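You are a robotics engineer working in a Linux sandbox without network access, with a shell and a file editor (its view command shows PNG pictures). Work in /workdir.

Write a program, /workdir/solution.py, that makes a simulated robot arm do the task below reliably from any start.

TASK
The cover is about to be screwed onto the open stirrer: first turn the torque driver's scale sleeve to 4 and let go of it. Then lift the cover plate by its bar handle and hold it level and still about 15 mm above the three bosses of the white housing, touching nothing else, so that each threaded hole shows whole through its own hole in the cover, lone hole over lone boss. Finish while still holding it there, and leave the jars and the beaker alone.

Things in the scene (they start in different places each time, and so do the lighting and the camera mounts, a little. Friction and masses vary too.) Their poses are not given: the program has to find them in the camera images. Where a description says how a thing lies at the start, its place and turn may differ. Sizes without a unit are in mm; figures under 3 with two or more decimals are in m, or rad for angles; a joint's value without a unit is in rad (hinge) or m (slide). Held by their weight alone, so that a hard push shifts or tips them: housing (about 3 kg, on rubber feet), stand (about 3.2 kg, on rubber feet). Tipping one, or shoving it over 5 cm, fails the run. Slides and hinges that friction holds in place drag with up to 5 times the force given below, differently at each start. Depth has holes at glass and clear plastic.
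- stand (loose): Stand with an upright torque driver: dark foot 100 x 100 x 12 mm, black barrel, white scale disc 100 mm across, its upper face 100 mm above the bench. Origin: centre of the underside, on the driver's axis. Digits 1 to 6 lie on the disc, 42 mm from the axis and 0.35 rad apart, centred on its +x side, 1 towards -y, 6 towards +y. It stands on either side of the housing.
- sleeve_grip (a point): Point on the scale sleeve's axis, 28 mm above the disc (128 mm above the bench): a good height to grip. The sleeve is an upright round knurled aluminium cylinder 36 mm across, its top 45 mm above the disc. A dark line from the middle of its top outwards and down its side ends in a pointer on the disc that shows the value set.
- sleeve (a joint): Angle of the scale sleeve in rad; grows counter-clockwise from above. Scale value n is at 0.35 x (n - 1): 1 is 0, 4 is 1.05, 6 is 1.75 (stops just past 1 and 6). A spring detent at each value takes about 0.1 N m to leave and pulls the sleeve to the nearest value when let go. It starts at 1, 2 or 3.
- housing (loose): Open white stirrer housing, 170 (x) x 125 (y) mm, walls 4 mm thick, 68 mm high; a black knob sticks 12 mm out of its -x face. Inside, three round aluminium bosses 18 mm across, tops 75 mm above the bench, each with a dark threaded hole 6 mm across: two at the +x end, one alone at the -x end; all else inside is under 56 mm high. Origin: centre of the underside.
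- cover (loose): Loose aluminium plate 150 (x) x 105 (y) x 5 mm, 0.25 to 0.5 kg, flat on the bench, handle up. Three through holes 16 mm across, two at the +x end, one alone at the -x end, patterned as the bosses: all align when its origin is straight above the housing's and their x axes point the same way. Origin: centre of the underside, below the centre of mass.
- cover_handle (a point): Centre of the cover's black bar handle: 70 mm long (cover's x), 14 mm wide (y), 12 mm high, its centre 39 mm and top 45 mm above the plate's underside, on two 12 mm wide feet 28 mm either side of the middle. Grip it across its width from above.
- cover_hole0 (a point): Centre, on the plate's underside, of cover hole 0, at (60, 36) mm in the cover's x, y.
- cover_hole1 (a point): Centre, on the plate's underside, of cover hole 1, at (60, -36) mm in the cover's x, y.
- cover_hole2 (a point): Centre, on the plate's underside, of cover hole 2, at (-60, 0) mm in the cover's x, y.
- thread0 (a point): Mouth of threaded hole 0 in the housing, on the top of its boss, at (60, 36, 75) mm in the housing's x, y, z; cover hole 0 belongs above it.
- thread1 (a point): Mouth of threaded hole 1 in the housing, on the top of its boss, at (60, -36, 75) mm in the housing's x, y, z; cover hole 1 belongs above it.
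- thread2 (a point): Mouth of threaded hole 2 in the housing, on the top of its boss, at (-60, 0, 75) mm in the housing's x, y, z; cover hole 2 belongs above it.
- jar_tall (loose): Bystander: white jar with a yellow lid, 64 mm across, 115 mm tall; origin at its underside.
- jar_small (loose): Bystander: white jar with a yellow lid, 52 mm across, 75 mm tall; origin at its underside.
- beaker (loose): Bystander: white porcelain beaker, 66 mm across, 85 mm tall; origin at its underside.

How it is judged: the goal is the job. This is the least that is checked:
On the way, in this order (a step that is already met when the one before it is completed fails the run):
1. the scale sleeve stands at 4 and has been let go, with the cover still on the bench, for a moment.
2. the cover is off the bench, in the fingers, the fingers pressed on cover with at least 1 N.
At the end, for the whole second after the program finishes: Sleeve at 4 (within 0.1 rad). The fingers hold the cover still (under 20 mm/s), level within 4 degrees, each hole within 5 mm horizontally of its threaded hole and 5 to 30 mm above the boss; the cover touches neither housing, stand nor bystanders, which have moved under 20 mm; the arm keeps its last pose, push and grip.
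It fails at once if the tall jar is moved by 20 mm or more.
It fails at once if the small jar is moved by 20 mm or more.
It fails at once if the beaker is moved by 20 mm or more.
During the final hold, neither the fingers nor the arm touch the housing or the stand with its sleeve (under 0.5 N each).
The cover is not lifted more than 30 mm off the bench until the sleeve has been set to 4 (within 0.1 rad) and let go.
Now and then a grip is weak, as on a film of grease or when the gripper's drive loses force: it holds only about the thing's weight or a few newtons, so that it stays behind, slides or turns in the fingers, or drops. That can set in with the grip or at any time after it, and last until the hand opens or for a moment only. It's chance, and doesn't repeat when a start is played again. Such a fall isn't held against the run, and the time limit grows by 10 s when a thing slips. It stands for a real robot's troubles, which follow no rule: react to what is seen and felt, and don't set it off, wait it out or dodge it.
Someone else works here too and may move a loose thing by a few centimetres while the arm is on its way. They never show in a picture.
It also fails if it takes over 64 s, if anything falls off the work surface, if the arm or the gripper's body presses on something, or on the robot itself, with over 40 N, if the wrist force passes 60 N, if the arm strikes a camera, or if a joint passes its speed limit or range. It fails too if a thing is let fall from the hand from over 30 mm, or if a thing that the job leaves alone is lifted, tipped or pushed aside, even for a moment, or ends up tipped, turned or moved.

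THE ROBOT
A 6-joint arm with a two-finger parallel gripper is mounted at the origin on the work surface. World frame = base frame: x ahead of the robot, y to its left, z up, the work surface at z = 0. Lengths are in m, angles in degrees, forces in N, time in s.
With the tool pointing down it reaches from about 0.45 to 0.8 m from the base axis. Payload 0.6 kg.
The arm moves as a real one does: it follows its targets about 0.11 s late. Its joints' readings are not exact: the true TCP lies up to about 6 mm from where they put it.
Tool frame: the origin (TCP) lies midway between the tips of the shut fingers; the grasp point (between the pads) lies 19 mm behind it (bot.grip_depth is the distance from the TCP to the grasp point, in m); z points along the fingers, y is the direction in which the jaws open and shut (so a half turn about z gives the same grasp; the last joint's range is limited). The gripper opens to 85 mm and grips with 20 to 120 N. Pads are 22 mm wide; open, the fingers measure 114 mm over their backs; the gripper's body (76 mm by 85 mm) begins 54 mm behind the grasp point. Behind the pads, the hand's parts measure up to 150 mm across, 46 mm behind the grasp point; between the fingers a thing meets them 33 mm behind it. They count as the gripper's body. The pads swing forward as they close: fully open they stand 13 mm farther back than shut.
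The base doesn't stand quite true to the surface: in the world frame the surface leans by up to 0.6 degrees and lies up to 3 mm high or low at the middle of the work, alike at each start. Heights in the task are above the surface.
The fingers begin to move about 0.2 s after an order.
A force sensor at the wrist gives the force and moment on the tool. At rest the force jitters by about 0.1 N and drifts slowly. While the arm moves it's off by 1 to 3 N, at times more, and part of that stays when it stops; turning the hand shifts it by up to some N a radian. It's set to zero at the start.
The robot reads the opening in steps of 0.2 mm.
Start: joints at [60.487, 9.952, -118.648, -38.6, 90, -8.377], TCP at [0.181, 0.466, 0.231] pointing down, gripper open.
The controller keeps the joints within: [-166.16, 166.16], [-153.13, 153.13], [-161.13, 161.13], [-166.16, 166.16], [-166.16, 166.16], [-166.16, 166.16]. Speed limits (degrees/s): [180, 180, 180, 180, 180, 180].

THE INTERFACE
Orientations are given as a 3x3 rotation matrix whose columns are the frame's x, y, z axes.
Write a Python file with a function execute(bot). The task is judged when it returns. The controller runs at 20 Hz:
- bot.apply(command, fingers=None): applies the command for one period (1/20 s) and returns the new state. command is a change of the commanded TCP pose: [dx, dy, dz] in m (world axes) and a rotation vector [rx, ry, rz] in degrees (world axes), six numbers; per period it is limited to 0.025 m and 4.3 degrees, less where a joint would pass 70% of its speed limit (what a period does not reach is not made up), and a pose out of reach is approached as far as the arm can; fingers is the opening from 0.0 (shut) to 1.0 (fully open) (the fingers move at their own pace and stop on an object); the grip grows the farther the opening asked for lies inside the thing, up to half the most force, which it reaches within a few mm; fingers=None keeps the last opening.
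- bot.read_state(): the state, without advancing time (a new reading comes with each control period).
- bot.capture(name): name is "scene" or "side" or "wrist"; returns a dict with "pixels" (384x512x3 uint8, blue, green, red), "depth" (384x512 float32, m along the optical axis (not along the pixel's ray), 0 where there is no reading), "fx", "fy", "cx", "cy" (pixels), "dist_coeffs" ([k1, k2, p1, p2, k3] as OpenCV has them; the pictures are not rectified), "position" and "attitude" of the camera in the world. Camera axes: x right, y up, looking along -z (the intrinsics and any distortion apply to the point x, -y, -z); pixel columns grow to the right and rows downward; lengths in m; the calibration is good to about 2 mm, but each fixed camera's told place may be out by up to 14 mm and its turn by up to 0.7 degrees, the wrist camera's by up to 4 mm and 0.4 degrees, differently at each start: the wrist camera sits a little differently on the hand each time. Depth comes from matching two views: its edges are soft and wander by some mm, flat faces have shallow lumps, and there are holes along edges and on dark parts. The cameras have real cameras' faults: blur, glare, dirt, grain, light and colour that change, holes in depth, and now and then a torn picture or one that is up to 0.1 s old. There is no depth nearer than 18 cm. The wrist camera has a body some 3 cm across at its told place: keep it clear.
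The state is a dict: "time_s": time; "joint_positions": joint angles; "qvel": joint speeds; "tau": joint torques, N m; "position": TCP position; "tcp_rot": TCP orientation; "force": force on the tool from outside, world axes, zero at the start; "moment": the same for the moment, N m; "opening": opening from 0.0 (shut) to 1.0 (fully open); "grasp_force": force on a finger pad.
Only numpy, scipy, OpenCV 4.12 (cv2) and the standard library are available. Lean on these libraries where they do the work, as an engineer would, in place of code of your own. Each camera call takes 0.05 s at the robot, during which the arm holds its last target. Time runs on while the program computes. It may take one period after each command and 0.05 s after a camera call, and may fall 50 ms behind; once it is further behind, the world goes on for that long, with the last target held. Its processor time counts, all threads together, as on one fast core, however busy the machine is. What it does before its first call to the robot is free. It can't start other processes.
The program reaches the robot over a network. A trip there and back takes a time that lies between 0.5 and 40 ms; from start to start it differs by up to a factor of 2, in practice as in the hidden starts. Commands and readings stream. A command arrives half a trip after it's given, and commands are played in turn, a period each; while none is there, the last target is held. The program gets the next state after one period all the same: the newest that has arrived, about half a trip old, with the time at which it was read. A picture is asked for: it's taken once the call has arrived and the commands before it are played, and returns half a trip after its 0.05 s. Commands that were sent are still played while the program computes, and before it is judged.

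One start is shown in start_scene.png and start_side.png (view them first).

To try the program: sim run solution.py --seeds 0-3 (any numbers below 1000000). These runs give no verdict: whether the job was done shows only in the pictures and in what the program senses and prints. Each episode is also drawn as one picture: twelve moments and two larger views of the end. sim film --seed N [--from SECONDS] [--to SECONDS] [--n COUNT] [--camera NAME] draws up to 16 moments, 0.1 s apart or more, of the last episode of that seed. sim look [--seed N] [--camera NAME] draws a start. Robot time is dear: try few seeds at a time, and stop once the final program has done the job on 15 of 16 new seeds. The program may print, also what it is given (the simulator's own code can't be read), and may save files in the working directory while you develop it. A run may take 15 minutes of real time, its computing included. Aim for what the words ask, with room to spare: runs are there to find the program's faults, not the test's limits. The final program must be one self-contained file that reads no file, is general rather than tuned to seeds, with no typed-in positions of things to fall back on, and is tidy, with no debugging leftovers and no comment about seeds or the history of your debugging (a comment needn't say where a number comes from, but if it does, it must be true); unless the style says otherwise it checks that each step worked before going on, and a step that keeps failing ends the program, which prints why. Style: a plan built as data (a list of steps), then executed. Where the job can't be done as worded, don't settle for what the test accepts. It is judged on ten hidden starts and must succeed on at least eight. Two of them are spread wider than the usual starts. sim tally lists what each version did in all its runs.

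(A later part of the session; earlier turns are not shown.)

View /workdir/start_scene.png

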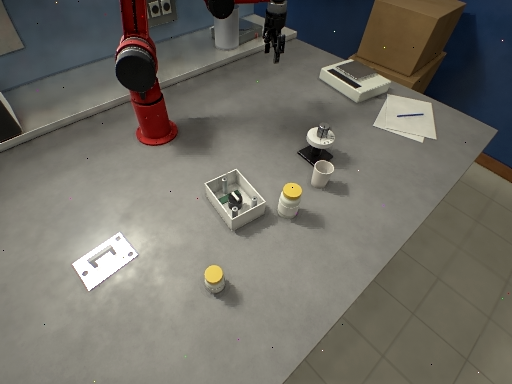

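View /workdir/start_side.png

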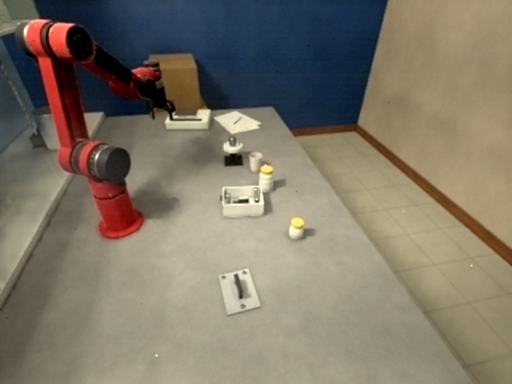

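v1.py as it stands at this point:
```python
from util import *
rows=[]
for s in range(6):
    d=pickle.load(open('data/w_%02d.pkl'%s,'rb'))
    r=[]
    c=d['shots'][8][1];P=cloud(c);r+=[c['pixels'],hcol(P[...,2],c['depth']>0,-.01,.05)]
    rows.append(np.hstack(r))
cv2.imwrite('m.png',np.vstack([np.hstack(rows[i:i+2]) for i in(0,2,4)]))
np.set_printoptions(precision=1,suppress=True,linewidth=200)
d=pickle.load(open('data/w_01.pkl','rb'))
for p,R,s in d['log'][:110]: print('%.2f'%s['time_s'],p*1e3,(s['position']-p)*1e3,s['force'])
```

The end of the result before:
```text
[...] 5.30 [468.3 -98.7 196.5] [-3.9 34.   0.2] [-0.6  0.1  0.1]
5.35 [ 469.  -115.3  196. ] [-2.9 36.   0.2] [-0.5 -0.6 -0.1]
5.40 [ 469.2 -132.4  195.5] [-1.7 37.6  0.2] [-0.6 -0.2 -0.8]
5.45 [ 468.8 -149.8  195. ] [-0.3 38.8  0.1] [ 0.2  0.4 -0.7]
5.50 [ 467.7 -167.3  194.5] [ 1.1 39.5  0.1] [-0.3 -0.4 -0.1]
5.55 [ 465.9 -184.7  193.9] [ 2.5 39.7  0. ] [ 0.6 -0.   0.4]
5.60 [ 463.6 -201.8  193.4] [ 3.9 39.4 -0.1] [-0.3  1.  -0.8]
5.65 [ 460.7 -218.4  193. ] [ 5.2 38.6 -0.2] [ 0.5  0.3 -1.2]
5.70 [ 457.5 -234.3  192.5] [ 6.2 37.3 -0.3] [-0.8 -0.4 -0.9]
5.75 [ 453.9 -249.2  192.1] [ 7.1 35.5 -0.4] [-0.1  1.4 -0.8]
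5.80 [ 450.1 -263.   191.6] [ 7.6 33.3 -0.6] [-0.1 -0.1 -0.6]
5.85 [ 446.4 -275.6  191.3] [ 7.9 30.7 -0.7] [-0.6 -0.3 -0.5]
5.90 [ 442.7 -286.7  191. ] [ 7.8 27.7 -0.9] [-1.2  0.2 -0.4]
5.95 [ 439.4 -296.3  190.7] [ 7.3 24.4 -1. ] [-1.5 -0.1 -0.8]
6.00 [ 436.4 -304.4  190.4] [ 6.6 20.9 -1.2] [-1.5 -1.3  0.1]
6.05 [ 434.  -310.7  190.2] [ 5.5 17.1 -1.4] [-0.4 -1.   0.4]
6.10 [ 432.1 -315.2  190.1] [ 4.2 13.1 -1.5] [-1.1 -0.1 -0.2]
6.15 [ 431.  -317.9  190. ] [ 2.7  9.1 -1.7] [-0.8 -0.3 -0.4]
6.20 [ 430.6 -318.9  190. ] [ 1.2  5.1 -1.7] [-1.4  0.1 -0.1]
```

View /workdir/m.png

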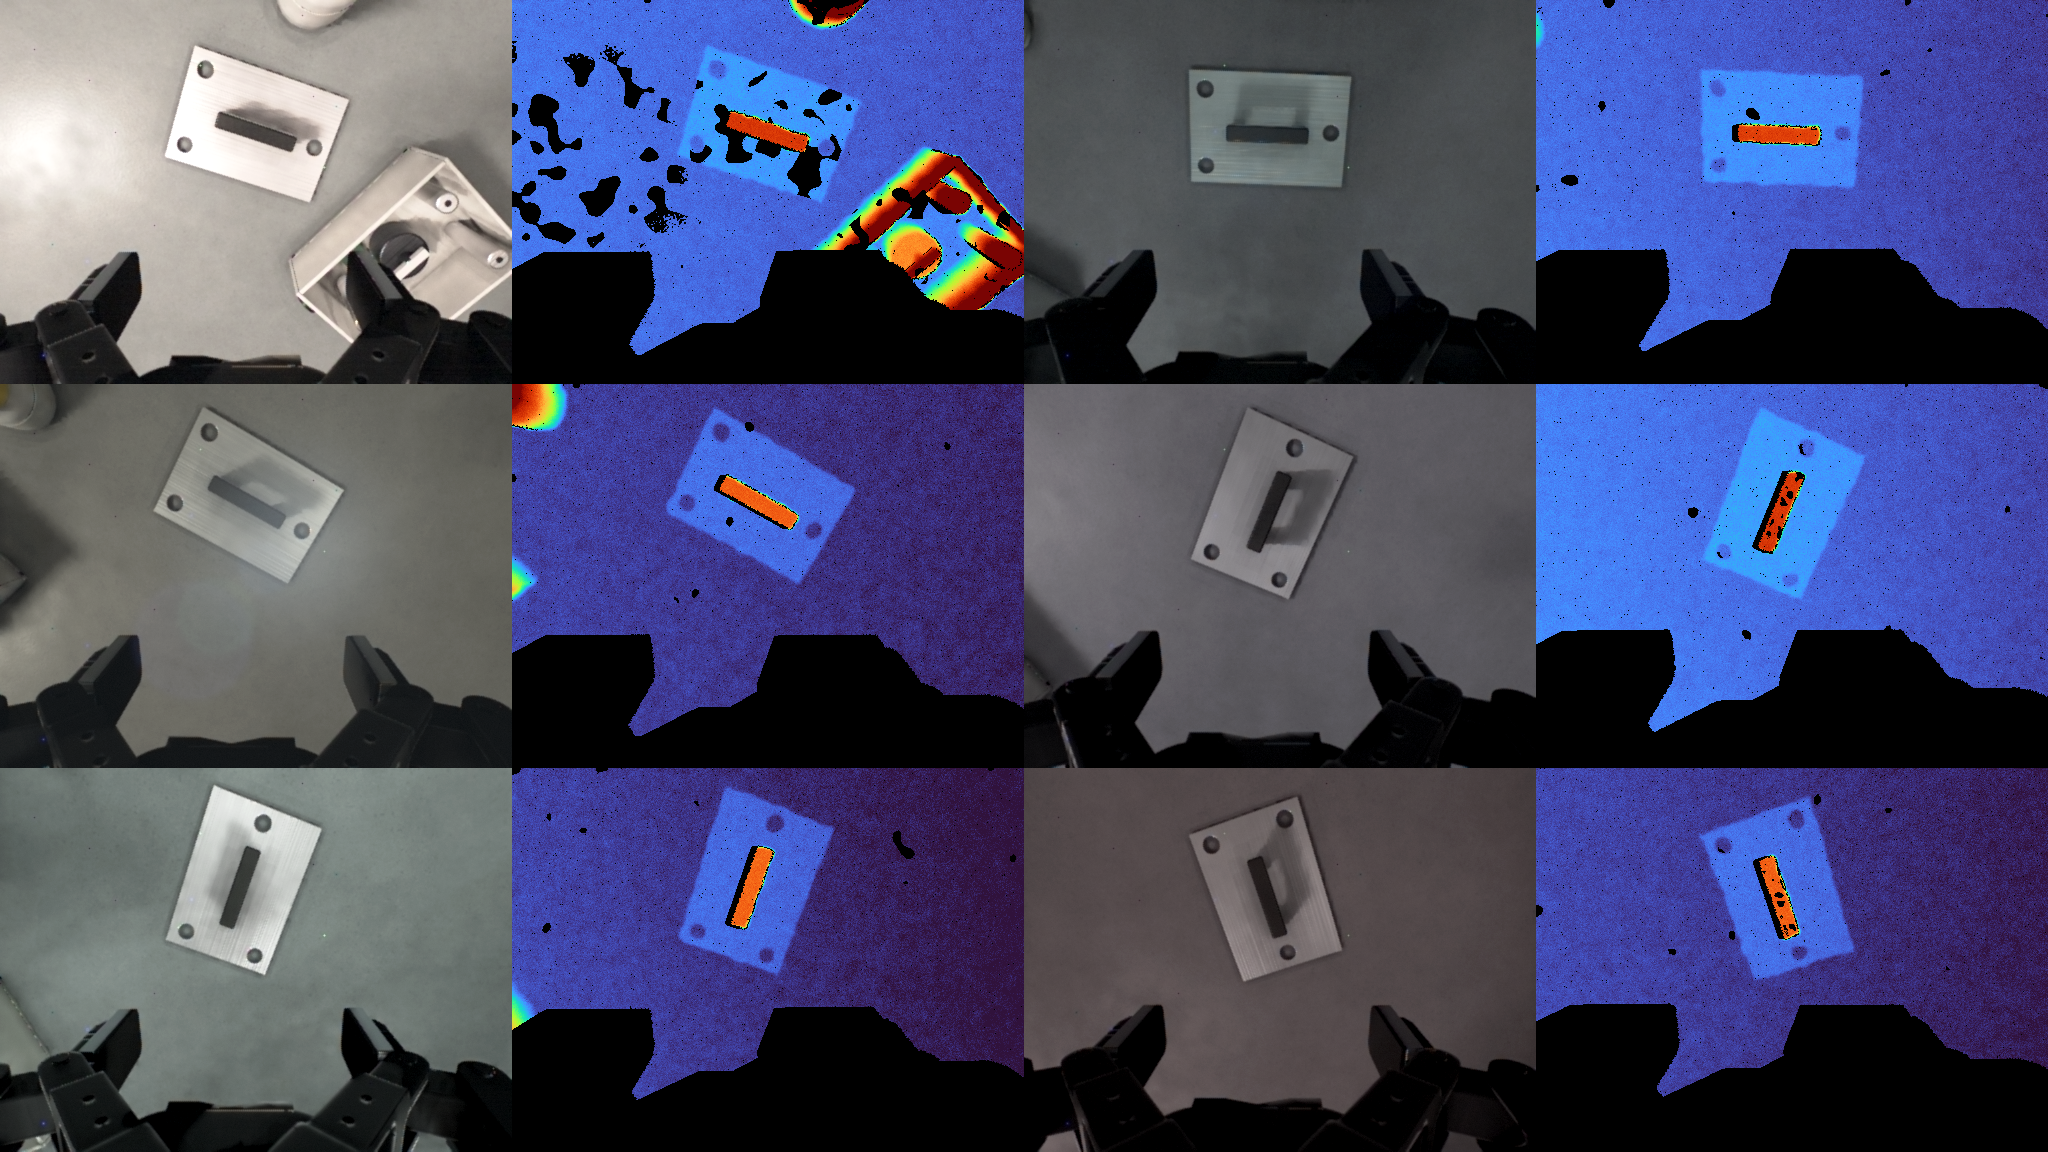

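```bash
cd /workdir; cat > part1.py <<'E'
"""Set the torque driver's sleeve to 4, then hold the cover 15 mm above the stirrer's bosses.

The fixed cameras give rough places, the wrist camera exact ones. The job is the list PLAN at the
end of this file: each step checks its own result and names the step to go back to if it fails.
Lengths are in m and angles in rad.
"""
import functools
from dataclasses import dataclass
from typing import Callable

import cv2
import numpy as np
from scipy.ndimage import gaussian_filter1d, map_coordinates
from scipy.optimize import least_squares
from scipy.spatial.transform import Rotation

cv2.setNumThreads(1)

# The things.
DISC_RADIUS, DISC_HEIGHT, SLEEVE_RADIUS, SLEEVE_TOP = 0.050, 0.100, 0.018, 0.145
SCALE_STEP, WANTED_VALUE = 0.35, 4
HOUSING_HALF, WALL, BOSS_HEIGHT = np.array([0.085, 0.0625]), 0.004, 0.075
COVER_HALF, PLATE, HOLE_RADIUS, THREAD_RADIUS = np.array([0.075, 0.0525]), 0.005, 0.008, 0.003
HANDLE_HALF, HANDLE_CENTRE, HANDLE_TOP = np.array([0.035, 0.007]), 0.039, 0.045
HOLES = np.array([[0.060, 0.036], [0.060, -0.036], [-0.060, 0.0]])

# The top-down height map of the work area.
CELL, MAP_CORNER, MAP_SHAPE = 0.005, np.array([0.10, -0.66]), (160, 264)
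MAP_XY = np.dstack(np.indices(MAP_SHAPE)) * CELL + MAP_CORNER
UP = np.array([0.0, 0.0, 1.0])


class StepFailed(Exception):
    """A step did not get its result; the message says why."""


def require(condition, why):
    if not condition:
        raise StepFailed(why)


# ---------------------------------------------------------------- geometry

def wrap(angle):
    return (angle + np.pi) % (2 * np.pi) - np.pi


def rot2(angle):
    c, s = np.cos(angle), np.sin(angle)
    return np.array([[c, -s], [s, c]])


def rot3(angle):
    return Rotation.from_rotvec(UP * angle).as_matrix()


def bearing(vector):
    return float(np.arctan2(vector[1], vector[0]))


def square_grid(half_cells, cell):
    axis = np.arange(-half_cells, half_cells + 1) * cell
    return np.dstack(np.meshgrid(axis, axis, indexing="ij"))


@dataclass
class Frame:
    """A place and an orientation, whose columns are the frame's axes."""
    origin: np.ndarray
    axes: np.ndarray

    @classmethod
    def level(cls, xy, z, yaw=0.0):
        return cls(np.array([xy[0], xy[1], z]), rot3(yaw))

    @property
    def xy(self):
        return self.origin[:2]

    @property
    def yaw(self):
        return bearing(self.axes[:, 0])

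    def to_world(self, points):
        """Points are (x, y, z), or (x, y) in the frame's own plane."""
        points = np.asarray(points)
        return points @ self.axes.T[:points.shape[-1]] + self.origin

    def to_local(self, points):
        return (points - self.origin) @ self.axes

    def moved(self, x=0.0, y=0.0, z=0.0, yaw=0.0):
        return Frame(self.to_world([x, y, z]), self.axes @ rot3(yaw))


def fit_plane(points, start, tolerances):
    """Coefficients (a, b, c) of z = ax + by + c through the points ever closer to it."""
    design, plane = np.c_[points[:, :2], np.ones(len(points))], np.asarray(start)
    for tolerance in tolerances:
        near = np.abs(design @ plane - points[:, 2]) < tolerance
        require(near.sum() > 30, "too little depth to fit a plane")
        plane = np.linalg.lstsq(design[near], points[near, 2], rcond=None)[0]
    return plane


def box_distance(xy, half):
    """How far points lie outside a centred rectangle, along the worse axis."""
    return (np.abs(xy) - half).max(axis=-1)


# ---------------------------------------------------------------- pictures

@functools.lru_cache(None)
def pixel_rays(shape, fx, fy, cx, cy, distortion):
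    matrix = np.array([[fx, 0, cx], [0, fy, cy], [0, 0, 1]])
    pixels = np.dstack(np.indices(shape)[::-1]).astype(np.float32).reshape(-1, 1, 2)
    flat = cv2.undistortPoints(pixels, matrix, np.array(distortion)).reshape(*shape, 2)
    return np.dstack([flat, np.ones(shape, np.float32)])


class View:
    """One picture, with the camera's frame in OpenCV's convention."""

    def __init__(self, shot, correction=0.0):
        self.shot = shot
        self.camera = Frame(np.asarray(shot["position"]) + correction,
                            np.asarray(shot["attitude"]) * [1, -1, -1])

    @functools.cached_property
    def brightness(self):
        """Log grey, so that contrast does not depend on the light; dead pixels are removed."""
        grey = cv2.cvtColor(self.shot["pixels"], cv2.COLOR_BGR2GRAY)
        return np.log(cv2.medianBlur(grey, 3) * np.float32(0.5) + grey * np.float32(0.5) + 8)

    @functools.cached_property
    def cloud(self):
        """World points in the work area, up to a little above the tallest thing."""
        shot, depth = self.shot, self.shot["depth"]
        rays = pixel_rays(depth.shape, shot["fx"], shot["fy"], shot["cx"], shot["cy"],
                          tuple(shot["dist_coeffs"]))
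        points = self.camera.to_world(rays[depth > 0] * depth[depth > 0, None])
        x, y, z = points.T
        (x0, y0), (x1, y1) = MAP_XY[0, 0], MAP_XY[-1, -1]
        return points[(x > x0) & (x < x1) & (y > y0) & (y < y1) & (np.hypot(x, y) > 0.28)
                      & (z > -0.04) & (z < 0.19)]

    @functools.cached_property
    def bench(self):
        low = self.cloud[self.cloud[:, 2] < 0.03][::9]
        require(len(low) > 100, "the bench is not in the picture")
        return fit_plane(low, [0, 0, np.median(low[:, 2])], (0.02, 0.008, 0.004, 0.003))

    def bench_z(self, xy):
        return xy @ self.bench[:2] + self.bench[2]

    @functools.cached_property
    def relief(self):
        """The cloud, with z measured from the bench."""
        return self.cloud - np.outer(self.bench_z(self.cloud[:, :2]), UP)

    @functools.cached_property
    def heights(self):
        cells = np.rint((self.relief[:, :2] - MAP_CORNER) / CELL).astype(int)
        heights = np.zeros(MAP_SHAPE)
        np.maximum.at(heights, tuple(cells.T), self.relief[:, 2])
        return heights

    def sample(self, points):
        """Brightness where a 2-D array of world points is seen."""
        shot, local = self.shot, self.camera.to_local(points)
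        flat = local[..., :2] / local[..., 2:]
        k1, k2, _, _, k3 = shot["dist_coeffs"]
        r2 = (flat ** 2).sum(axis=-1, keepdims=True)
        pixels = flat * (1 + r2 * (k1 + r2 * (k2 + r2 * k3))) * [shot["fx"], shot["fy"]]
        pixels = (pixels + [shot["cx"], shot["cy"]]).astype(np.float32)
        return cv2.remap(self.brightness, pixels, None, cv2.INTER_LINEAR,
                         borderMode=cv2.BORDER_REPLICATE)

    def crossing(self, points, frame):
        """Where the lines of sight to world points meet a frame's plane, in that frame."""
        eye, local = frame.to_local(self.camera.origin), frame.to_local(points)
        return eye[:2] + (local - eye)[..., :2] * eye[2] / (eye[2] - local[..., 2:])


def correlate(image, kernel):
    return cv2.filter2D(image.astype(np.float32), -1, kernel.astype(np.float32),
                        borderType=cv2.BORDER_CONSTANT)


def argmax_nd(array):
    return np.unravel_index(array.argmax(), array.shape)


class CircleMap:
    """How well a circle's edge is seen around each point of a plane, from 0 to 1.

    inside is +1 for a bright disc, -1 for a dark one and 0 if it may be either. visible, if
    given, tells which world points of the plane the camera can see.
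    """

    def __init__(self, view, frame, reach, cell, radius, inside=0, visible=None):
        self.cell, self.half = cell, int((reach + radius) / cell) + 2
        points = frame.to_world(square_grid(self.half, cell))
        image = cv2.GaussianBlur(view.sample(points), (0, 0), 0.8)
        slope = np.array(np.gradient(image))
        slope /= np.sqrt((slope ** 2).sum(axis=0) + (EDGE_CONTRAST * cell) ** 2)
        if visible is not None:
            slope *= visible(points)
        offsets = square_grid(int(radius / cell) + 3, cell).transpose(2, 0, 1)
        distance = np.maximum(np.hypot(*offsets), 1e-9)
        ring = np.exp(-0.5 * ((distance - radius) / (0.8 * cell)) ** 2)
        normal = offsets / distance
        if inside:
            normal *= -inside
        else:
            slope, normal = ([v[0] ** 2 - v[1] ** 2, 2 * v[0] * v[1]] for v in (slope, normal))
        self.score = sum(correlate(s, n * ring / ring.sum()) for s, n in zip(slope, normal))

    def at(self, xy):
        index = np.moveaxis(np.asarray(xy) / self.cell + self.half, -1, 0)
        return map_coordinates(self.score, index, order=1)

    def peak(self, near=(0.0, 0.0), within=np.inf):
        """The best centre close to a point, to a fraction of a cell, and its score."""
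        grid = square_grid(self.half, self.cell)[1:-1, 1:-1]
        allowed = np.linalg.norm(grid - near, axis=2) <= within
        i, j = argmax_nd(np.where(allowed, self.score[1:-1, 1:-1], -1))
        patch = self.score[i:i + 3, j:j + 3]
        shift = [(c - a) / (2 * max(2 * b - a - c, 1e-6)) for a, b, c in (patch[:, 1], patch[1])]
        return grid[i, j] + np.clip(shift, -1, 1) * self.cell, float(patch[1, 1])

    def match(self, pattern, yaws):
        """Place and yaw at which all the pattern's points lie on circles."""
        score = np.sqrt(np.clip(cv2.dilate(self.score, np.ones((3, 3))), 0, None))
        pad = int(np.linalg.norm(pattern, axis=1).max() / self.cell) + 1
        padded, size, best = np.pad(score, pad), len(score), (-1.0, None, None)
        for yaw in yaws:
            shifts = np.rint(pattern @ rot2(yaw).T / self.cell).astype(int) + pad
            total = sum(padded[i:i + size, j:j + size] for i, j in shifts)
            if total.max() > best[0]:
                best = total.max(), np.array(argmax_nd(total)), yaw
        return (best[1] - self.half) * self.cell, best[2]


EDGE_CONTRAST = 30.0  # slope of log brightness, per m, from which an edge counts in full


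def fit_pattern(view, frame, pattern, seen):
    """The frame in which the pattern lies along the lines of sight to the points seen.

    seen is in the given frame's plane. The result is parallel to it; the pattern's apparent size
    tells how far off it lies. Also returns the largest misfit.
    """
    (a, b), (wanted, got) = (pattern.mean(axis=0), seen.mean(axis=0)), (pattern, seen)
    wanted, got = (wanted - a) @ [1, 1j], (got - b) @ [1, 1j]
    ratio = np.vdot(wanted, got) / np.vdot(wanted, wanted)
    eye = frame.to_local(view.camera.origin)
    middle = eye + (np.r_[b, 0] - eye) / abs(ratio)
    fitted = frame.moved(*middle, np.angle(ratio)).moved(*-a)
    return fitted, np.abs(got - ratio * wanted).max()


def find_pattern(view, frame, pattern, radius, inside, reach, yaws):
    """Find a pattern of circles near a frame; returns its frame and the weakest circle's score."""
    centre = pattern.mean(axis=0)
    frame, span = frame.moved(*centre), np.linalg.norm(pattern - centre, axis=1).max()
    coarse = CircleMap(view, frame, span + reach, 0.001, radius, inside)
    xy, yaw = coarse.match(pattern - centre, yaws)
    frame = frame.moved(*xy, yaw=yaw).moved(*-centre)
    return refine_pattern(view, frame, pattern, radius, inside, 0.003)


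def refine_pattern(view, frame, pattern, radius, inside, within):
    peaks = [CircleMap(view, frame.moved(*point), within, 0.0004, radius, inside).peak(within=within)
             for point in pattern]
    fitted, misfit = fit_pattern(view, frame, pattern, pattern + [xy for xy, _ in peaks])
    return fitted, min(score for _, score in peaks) if misfit < 0.0012 else 0.0


# ---------------------------------------------------------------- rough places, from depth

def layer(heights, low, high):
    return cv2.dilate(((heights > low) & (heights < high)).astype(np.float32), np.ones((2, 2)))


def share(image, mask):
    return np.clip(correlate(image, mask / mask.sum()), 0, None)


def spot_stand(view):
    """Score and place of the best disc with a sleeve on it."""
    radius = np.linalg.norm(square_grid(11, CELL), axis=2)
    disc = share(layer(view.heights, DISC_HEIGHT - 0.01, DISC_HEIGHT + 0.01),
                 (radius > SLEEVE_RADIUS) & (radius < DISC_RADIUS))
    sleeve = share(layer(view.heights, SLEEVE_TOP - 0.017, SLEEVE_TOP + 0.015), radius < SLEEVE_RADIUS)
    score = np.sqrt(disc * sleeve)
    return score.max(), MAP_XY[argmax_nd(score)]


def spot_housing(view):
    """Score and frame of the best housing rim; its yaw may be half a turn out."""
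    rim, best = layer(view.heights, 0.05, 0.082), (-1.0, None)
    for yaw in np.radians(np.arange(-90, 90, 7.5)):
        outline = box_distance(square_grid(22, CELL) @ rot2(yaw), HOUSING_HALF - WALL / 2)
        score = share(rim, np.abs(outline) < CELL)
        if score.max() > best[0]:
            best = score.max(), Frame.level(MAP_XY[argmax_nd(score)], 0.0, yaw)
    return best


def over_housing(xy, housing, margin):
    return box_distance((xy - housing.xy) @ housing.axes[:2, :2], HOUSING_HALF) < margin


def spot_handles(view, housing):
    """(size, place) of each lump as high as the handle that is not the flank of a taller thing."""
    tall = cv2.dilate((view.heights > 0.058).astype(np.uint8),
                      cv2.getStructuringElement(cv2.MORPH_ELLIPSE, (9, 9)))
    low = (layer(view.heights, 0.028, 0.056) > 0) & (tall == 0) & ~over_housing(MAP_XY, housing, 0.025)
    count, labels = cv2.connectedComponents(cv2.dilate(low.astype(np.uint8), np.ones((2, 2))))
    lumps = [MAP_XY[low & (labels == label)] for label in range(1, count)]
    return [(len(lump), lump.mean(axis=0)) for lump in lumps if 12 < len(lump) < 250]


def fit_walls(view, housing):
    """The housing's frame moved so that the wall faces turned to the camera fit the depth."""
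    points = view.relief[(view.relief[:, 2] > 0.018) & (view.relief[:, 2] < 0.058), :2]
    points = points[over_housing(points, housing, 0.03)]

    def misfit(pose, xy):
        local = (xy - pose[:2]) @ rot2(pose[2])
        eye = (view.camera.xy - pose[:2]) @ rot2(pose[2])
        inner_face = local * eye < 0
        return (np.abs(local) - HOUSING_HALF + WALL * inner_face).max(axis=1)

    pose = np.r_[housing.xy, housing.yaw]
    for tolerance in (0.014, 0.007):
        near = points[np.abs(misfit(pose, points)) < tolerance]
        require(len(near) > 60, "the housing's walls are not seen")
        pose = least_squares(misfit, pose, args=(near,), loss="soft_l1", f_scale=0.002,
                             x_scale=[1, 1, 15], max_nfev=12).x
    return Frame.level(pose[:2], housing.origin[2], pose[2])


# ---------------------------------------------------------------- exact places, from the wrist

def find_disc(view, disc, reach):
    """The scale disc's frame, looked for in the plane of its last known one."""
    for within, cell in ((reach, 0.001), (0.003, 0.0005)):
        xy, score = CircleMap(view, disc, within, cell, DISC_RADIUS, +1).peak(within=within)
        disc = disc.moved(*xy)
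    require(score > 0.2, "the scale disc's edge is not seen")
    return disc


def find_stand(view):
    """Frame of the scale disc's upper face, without its yaw."""
    score, xy = spot_stand(view)
    require(score > 0.3, "the stand is not seen")
    on_disc = ((np.linalg.norm(view.cloud[:, :2] - xy, axis=1) < DISC_RADIUS)
               & (np.abs(view.relief[:, 2] - DISC_HEIGHT) < 0.008))
    return find_disc(view, Frame.level(xy, np.median(view.cloud[on_disc, 2])), 0.02)


def read_scale(view, disc):
    """The sleeve's angle from the pointer's and the digits' directions; value 1 is at 0."""
    angles = np.radians(np.arange(0, 360, 0.5))
    directions = np.c_[np.cos(angles), np.sin(angles)]

    def ink(z, inner, outer, width):
        """Darkness of thin strokes in a ring, by radius and direction."""
        radii = np.arange(inner, outer, 0.0005)
        ring = view.sample(disc.moved(z=z).to_world(radii[:, None, None] * directions))
        wide = np.tile(ring, 3)
        strokes = cv2.morphologyEx(wide, cv2.MORPH_BLACKHAT, np.ones((1, int(width / angles[1]) | 1)))
        return strokes[:, len(angles):2 * len(angles)]

    def around(profile, offsets):
        return np.array([np.interp(angles + o, angles, profile, period=2 * np.pi) for o in offsets])

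    def smooth(profile, width):
        return gaussian_filter1d(profile, width / angles[1], mode="wrap")

    ticks = smooth(ink(0, 0.030, 0.0345, 0.2).mean(axis=0), 0.015)
    digits = smooth(ink(0, 0.038, 0.046, 0.3).mean(axis=0), 0.04)
    marks = np.sqrt(ticks * digits)
    on = around(marks, SCALE_STEP * np.arange(6))
    off = around(marks, SCALE_STEP * np.array([-1, 6]))
    score = on.mean(axis=0) + on.min(axis=0) - off.max(axis=0)
    zero = angles[score.argmax()]
    require(on[:, score.argmax()].min() > 1.5 * off[:, score.argmax()].max(), "the digits cannot be read")

    line = np.median(ink(SLEEVE_TOP - DISC_HEIGHT, 0.007, 0.016, 0.6), axis=0)
    pointer = np.median(ink(0, 0.022, 0.029, 0.25), axis=0)
    turn = wrap(angles - zero - 2.5 * SCALE_STEP) + 2.5 * SCALE_STEP
    both = (smooth(line, 0.03) + smooth(pointer, 0.02)) * (np.abs(turn - 2.5 * SCALE_STEP) < 3 * SCALE_STEP)
    best = both.argmax()
    require(both[best] > 1.5 * both[np.abs(turn - turn[best]) > 0.25].max(), "the pointer cannot be read")
    if DEBUG: DEBUG.append((on[:, score.argmax()].min(), off[:, score.argmax()].max(), both[best], both[np.abs(turn - turn[best]) > 0.25].max(), turn[smooth(line,.03).argmax()], turn[smooth(pointer,.02).argmax()], zero))
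    return float(turn[best])

DEBUG=[0]

def find_housing(view):
    """The housing's frame at the height of the bosses' tops, from its three threaded holes."""
    score, rough = spot_housing(view)
    require(score > 0.4, "the housing is not seen")
    rough = Frame.level(rough.xy, view.bench_z(rough.xy) + BOSS_HEIGHT, rough.yaw)
    turns = np.radians(np.arange(-8, 9))
    housing, score = max((find_pattern(view, rough.moved(yaw=end), HOLES, THREAD_RADIUS, -1, 0.012, turns)
                          for end in (0, np.pi)), key=lambda found: found[1])
    if DEBUG: DEBUG.append((score,housing.origin[2]-rough.origin[2]))
    require(score > 0.35 and abs(housing.origin[2] - rough.origin[2]) < 0.01,
            "the threaded holes are not seen")
    return housing


def plate_planes(view, xy):
    """Planes in which the cover's upper face may lie: flat on the bench, or on top of something."""
    yield Frame.level(xy, view.bench_z(xy) + PLATE)
    points = view.cloud[(view.relief[:, 2] > 0.009) & (np.linalg.norm(view.cloud[:, :2] - xy, axis=1) < 0.12)]
    if len(points) < 1500:
        return
    points = points[::len(points) // 1500]
    a, b, c = points[np.random.default_rng(0).integers(len(points), size=(3, 200))]
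    normals = np.cross(b - a, c - a)
    upright = np.abs(normals[:, 2]) > 0.7 * np.linalg.norm(normals, axis=1)
    planes = np.c_[-normals[upright, :2], (normals * a).sum(axis=1)[upright]] / normals[upright, 2:]
    inliers = np.abs(np.c_[points[:, :2], np.ones(len(points))] @ planes.T - points[:, 2:]) < 0.002
    if inliers.size:
        best = inliers.sum(axis=0).argmax()
        plane = fit_plane(points, planes[best], (0.002, 0.0015))
        middle = points[inliers[:, best], :2].mean(axis=0)
        tilt = Rotation.align_vectors([[-plane[0], -plane[1], 1]], [UP])[0]
        yield Frame(np.r_[middle, middle @ plane[:2] + plane[2]], tilt.as_matrix())


def find_cover(view, xy):
    """Frame of the cover's upper face near a place, from its handle's top and its three holes."""
    cell = 0.002
    grid = square_grid(70, cell)
    for plane in plate_planes(view, xy):
        local = plane.to_local(view.cloud)
        top = local[(np.abs(local[:, 2] - (HANDLE_TOP - PLATE)) < 0.004) & (box_distance(local[:, :2], 0.14) < 0)]
        occupied = np.zeros(grid.shape[:2])
        occupied[tuple(np.rint(top[:, :2] / cell).astype(int).T + 70)] = 1
        best = (0.25, None)
        for yaw in np.radians(np.arange(0, 180, 10)):
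            outside = box_distance(square_grid(25, cell) @ rot2(yaw), HANDLE_HALF)
            score = share(occupied, outside < 0) - 2 * share(occupied, (outside > 0.004) & (outside < 0.014))
            if score.max() > best[0]:
                best = score.max(), plane.moved(*grid[argmax_nd(score)], yaw=yaw)
        if best[1] is None:
            continue
        turns = np.radians(np.arange(-10, 11))
        cover, score = max((find_pattern(view, best[1].moved(yaw=end), HOLES, HOLE_RADIUS, 0, 0.01, turns)
                            for end in (0, np.pi)), key=lambda found: found[1])
        if DEBUG: DEBUG.append((best[0],score,plane.to_local(cover.origin)[2]))
        if score > 0.15 and abs(plane.to_local(cover.origin)[2]) < 0.01:
            return cover
    raise StepFailed("the cover is not seen")

E
cat > t3.py <<'E'
from part1 import *
import pickle,time
np.set_printoptions(precision=3,suppress=True,linewidth=200)
for s in range(6):
    d=pickle.load(open('data/w_%02d.pkl'%s,'rb'));print(s)
    for tag,c,st in d['shots']:
        v=View(c);t=time.process_time();DEBUG[1:]=[]
        try:
            if tag=='stand': f=find_stand(v);x=read_scale(v,f)/.35+1
            elif tag=='housing': f=find_housing(v);x=0
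            elif tag=='cover': f=find_cover(v,d['cv']);x=0
            else: f=fit_walls(v,Frame.level(d['hs'][1],0,d['hs'][2]));x=0
            print('  %-8s'%tag,(f.origin*1e3).round(1),'%.2f %.2f'%(np.degrees(f.yaw),x),np.array(DEBUG[1:]).ravel(),'t=%.2f'%(time.process_time()-t))
        except StepFailed as e: print(tag,e,DEBUG[1:])
E
python3 t3.py
```

```text
0
  stand    [ 375.4 -338.5   96.2] 0.00 1.92 [0.098 0.001 1.257 0.015 0.279 0.332 4.8  ] t=0.20
  stand    [ 375.4 -338.5   96.1] 0.00 1.92 [0.096 0.001 1.233 0.008 0.279 0.332 4.8  ] t=0.20
  sc       [497.4  42.1   0. ] -22.41 0.00 [] t=0.16
  stand    [ 375.5 -338.8   96.2] 0.00 1.92 [0.125 0.001 1.385 0.026 0.279 0.332 4.791] t=0.19
  stand    [ 375.5 -338.8   96.3] 0.00 1.90 [0.122 0.002 1.39  0.033 0.271 0.323 4.8  ] t=0.21
  housing  [498.1  43.7  72.4] -22.02 0.00 [ 0.986 -0.   ] t=0.38
  housing  [498.   43.7  72.4] -22.01 0.00 [ 0.986 -0.   ] t=0.41
  sc       [497.3  41.9   0. ] -22.54 0.00 [] t=0.13
  cover    [559.3 216.7   1.3] 93.65 0.00 [ 0.927  0.953 -0.001] t=0.48
  cover    [559.3 216.7   1.3] 93.65 0.00 [ 0.882  0.951 -0.001] t=0.32
  sc       [497.7  41.9   0. ] -22.69 0.00 [] t=0.08
  cover    [559.8 216.4   1.5] 93.70 0.00 [ 0.951  0.944 -0.001] t=0.33
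  cover    [559.6 216.4   1.5] 93.68 0.00 [ 0.955  0.942 -0.001] t=0.35
1
  stand    [448.3 296.9  96.6] 0.00 2.99 [0.116 0.003 1.48  0.016 0.707 0.698 4.625] t=0.19
  stand    [448.3 296.9  96.6] 0.00 2.99 [0.11  0.004 1.479 0.015 0.707 0.698 4.625] t=0.19
  sc       [495.2  21.9   0. ] 16.52 0.00 [] t=0.09
  stand    [448.6 296.8  96.7] 0.00 2.94 [0.159 0.008 1.303 0.036 0.681 0.681 4.634] t=0.19
  stand    [448.6 296.8  96.7] 0.00 2.94 [0.161 0.008 1.269 0.04  0.681 0.681 4.634] t=0.18
  housing  [489.3  25.2  71.7] 16.67 0.00 [ 0.992 -0.   ] t=0.39
  housing  [489.4  25.2  71.8] 16.68 0.00 [ 0.992 -0.   ] t=0.38
  sc       [494.9  21.7   0. ] 15.52 0.00 [] t=0.07
  cover    [ 461.6 -337.3    0. ] 51.27 0.00 [ 0.959  0.961 -0.001] t=0.34
  cover    [ 461.6 -337.3    0. ] 51.27 0.00 [ 0.922  0.958 -0.001] t=0.35
  sc       [495.2  21.6   0. ] 15.82 0.00 [] t=0.08
  cover    [ 461.6 -337.5    0.2] 51.25 0.00 [ 0.959  0.971 -0.001] t=0.34
  cover    [ 461.6 -337.5    0.2] 51.23 0.00 [ 0.967  0.973 -0.001] t=0.35
2
  stand    [472.8 354.6  93.9] 0.00 1.92 [0.121 0.001 0.96  0.035 0.332 0.323 5.533] t=0.20
  stand    [472.8 354.6  93.9] 0.00 1.92 [0.124 0.001 0.967 0.036 0.332 0.323 5.533] t=0.19
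  sc       [629.8 -51.7   0. ] 4.04 0.00 [] t=0.08
  stand    [489.6 345.7  94.2] 0.00 1.95 [0.146 0.006 1.105 0.04  0.332 0.332 5.524] t=0.19
  stand    [489.6 345.7  94.2] 0.00 1.90 [0.134 0.006 1.141 0.037 0.323 0.314 5.533] t=0.20
  housing  [630.9 -60.4  71. ] 3.30 0.00 [0.983 0.002] t=0.40
  housing  [630.9 -60.4  70.9] 3.28 0.00 [0.984 0.002] t=0.37
  sc       [630.2 -51.9   0. ] 3.46 0.00 [] t=0.08
  cover    [ 477.7 -355.2   -1.1] 24.46 0.00 [0.918 0.958 0.001] t=0.35
  cover    [ 477.7 -355.2   -1.2] 24.47 0.00 [0.898 0.957 0.001] t=0.35
  sc       [630.  -51.6   0. ] 3.55 0.00 [] t=0.08
  cover    [ 477.7 -355.2   -1.1] 24.42 0.00 [0.914 0.956 0.001] t=0.35
  cover    [ 477.8 -355.2   -1. ] 24.42 0.00 [0.927 0.963 0.001] t=0.34
3
  stand    [475.9 373.5  98.1] 0.00 2.94 [0.141 0.006 2.054 0.049 0.681 0.681 4.965] t=0.20
  stand    [475.9 373.5  98. ] 0.00 2.94 [0.139 0.005 2.079 0.056 0.681 0.681 4.965] t=0.19
  sc       [515.6  30.9   0. ] -6.63 0.00 [] t=0.08
  stand    [476.6 373.2  98.1] 0.00 2.92 [0.175 0.007 2.376 0.071 0.672 0.672 4.965] t=0.19
  stand    [476.6 373.1  98.1] 0.00 2.92 [0.175 0.005 2.369 0.061 0.672 0.672 4.965] t=0.18
  housing  [514.3  30.7  72.7] -7.37 0.00 [ 0.992 -0.001] t=0.39
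  housing  [514.3  30.7  72.7] -7.38 0.00 [ 0.992 -0.001] t=0.38
  sc       [515.7  30.7   0. ] -7.48 0.00 [] t=0.09
  cover    [ 427.4 -330.8    0.8] 118.88 0.00 [ 0.894  0.965 -0.002] t=0.35
  cover    [ 427.4 -330.8    0.7] 118.86 0.00 [ 0.927  0.965 -0.002] t=0.35
  sc       [516.2  31.4   0. ] -7.00 0.00 [] t=0.08
  cover    [ 427.3 -331.1    1. ] 118.85 0.00 [ 0.935  0.975 -0.001] t=0.35
  cover    [ 427.3 -331.1    1. ] 118.85 0.00 [ 0.955  0.975 -0.001] t=0.35
4
  stand    [552.8 209.4  93.3] 0.00 1.97 [0.122 0.006 2.037 0.058 0.332 0.34  5.751] t=0.19
  stand    [552.8 209.4  93.3] 0.00 1.97 [0.117 0.006 2.027 0.054 0.332 0.34  5.751] t=0.19
  sc       [477.4  20.4   0. ] -10.89 0.00 [] t=0.06
  stand    [553.  209.2  93.4] 0.00 1.97 [0.161 0.009 2.334 0.026 0.332 0.34  5.751] t=0.19
  stand    [553.  209.2  93.3] 0.00 1.97 [0.151 0.008 2.38  0.025 0.332 0.34  5.751] t=0.18
  housing  [484.4  21.4  67.8] -10.92 0.00 [ 0.993 -0.   ] t=0.39
  housing  [484.4  21.4  67.8] -10.92 0.00 [ 0.993 -0.   ] t=0.38
  sc       [477.5  20.6   0. ] -9.90 0.00 [] t=0.08
  cover    [ 485.3 -315.4   -3.8] 126.18 0.00 [ 0.922  0.963 -0.001] t=0.34
  cover    [ 485.3 -315.4   -3.6] 126.17 0.00 [ 0.914  0.961 -0.001] t=0.35
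  sc       [477.2  19.7   0. ] -10.09 0.00 [] t=0.07
  cover    [ 485.4 -315.6   -3.3] 126.20 0.00 [ 0.942  0.97  -0.001] t=0.36
  cover    [ 485.4 -315.6   -3.4] 126.16 0.00 [ 0.922  0.97  -0.001] t=0.35
5
  stand    [445.9 307.   93.9] 0.00 2.94 [0.127 0.007 2.539 0.121 0.681 0.681 4.747] t=0.19
  stand    [445.9 307.   93.8] 0.00 2.97 [0.129 0.008 2.503 0.14  0.689 0.689 4.747] t=0.20
  sc       [525.1  83.3   0. ] -9.98 0.00 [] t=0.06
  stand    [446.  307.1  93.9] 0.00 2.94 [0.139 0.007 3.486 0.105 0.672 0.681 4.747] t=0.17
  stand    [446.  307.1  93.9] 0.00 2.94 [0.133 0.008 3.43  0.129 0.672 0.681 4.747] t=0.19
  housing  [526.1  87.8  69.4] -10.01 0.00 [0.992 0.   ] t=0.40
  housing  [526.1  87.7  69.4] -10.00 0.00 [0.992 0.   ] t=0.40
  sc       [524.9  83.8   0. ] -9.88 0.00 [] t=0.06
  cover    [ 495.1 -399.7   -2.7] -20.91 0.00 [ 0.918  0.957 -0.001] t=0.34
  cover    [ 495.  -399.7   -2.8] -20.90 0.00 [ 0.914  0.958 -0.001] t=0.34
  sc       [525.   83.8   0. ] -10.11 0.00 [] t=0.07
  cover    [ 495.1 -399.8   -2.5] -20.88 0.00 [ 0.955  0.973 -0.   ] t=0.36
  cover    [ 495.  -399.7   -2.8] -20.86 0.00 [ 0.935  0.964 -0.001] t=0.36
```

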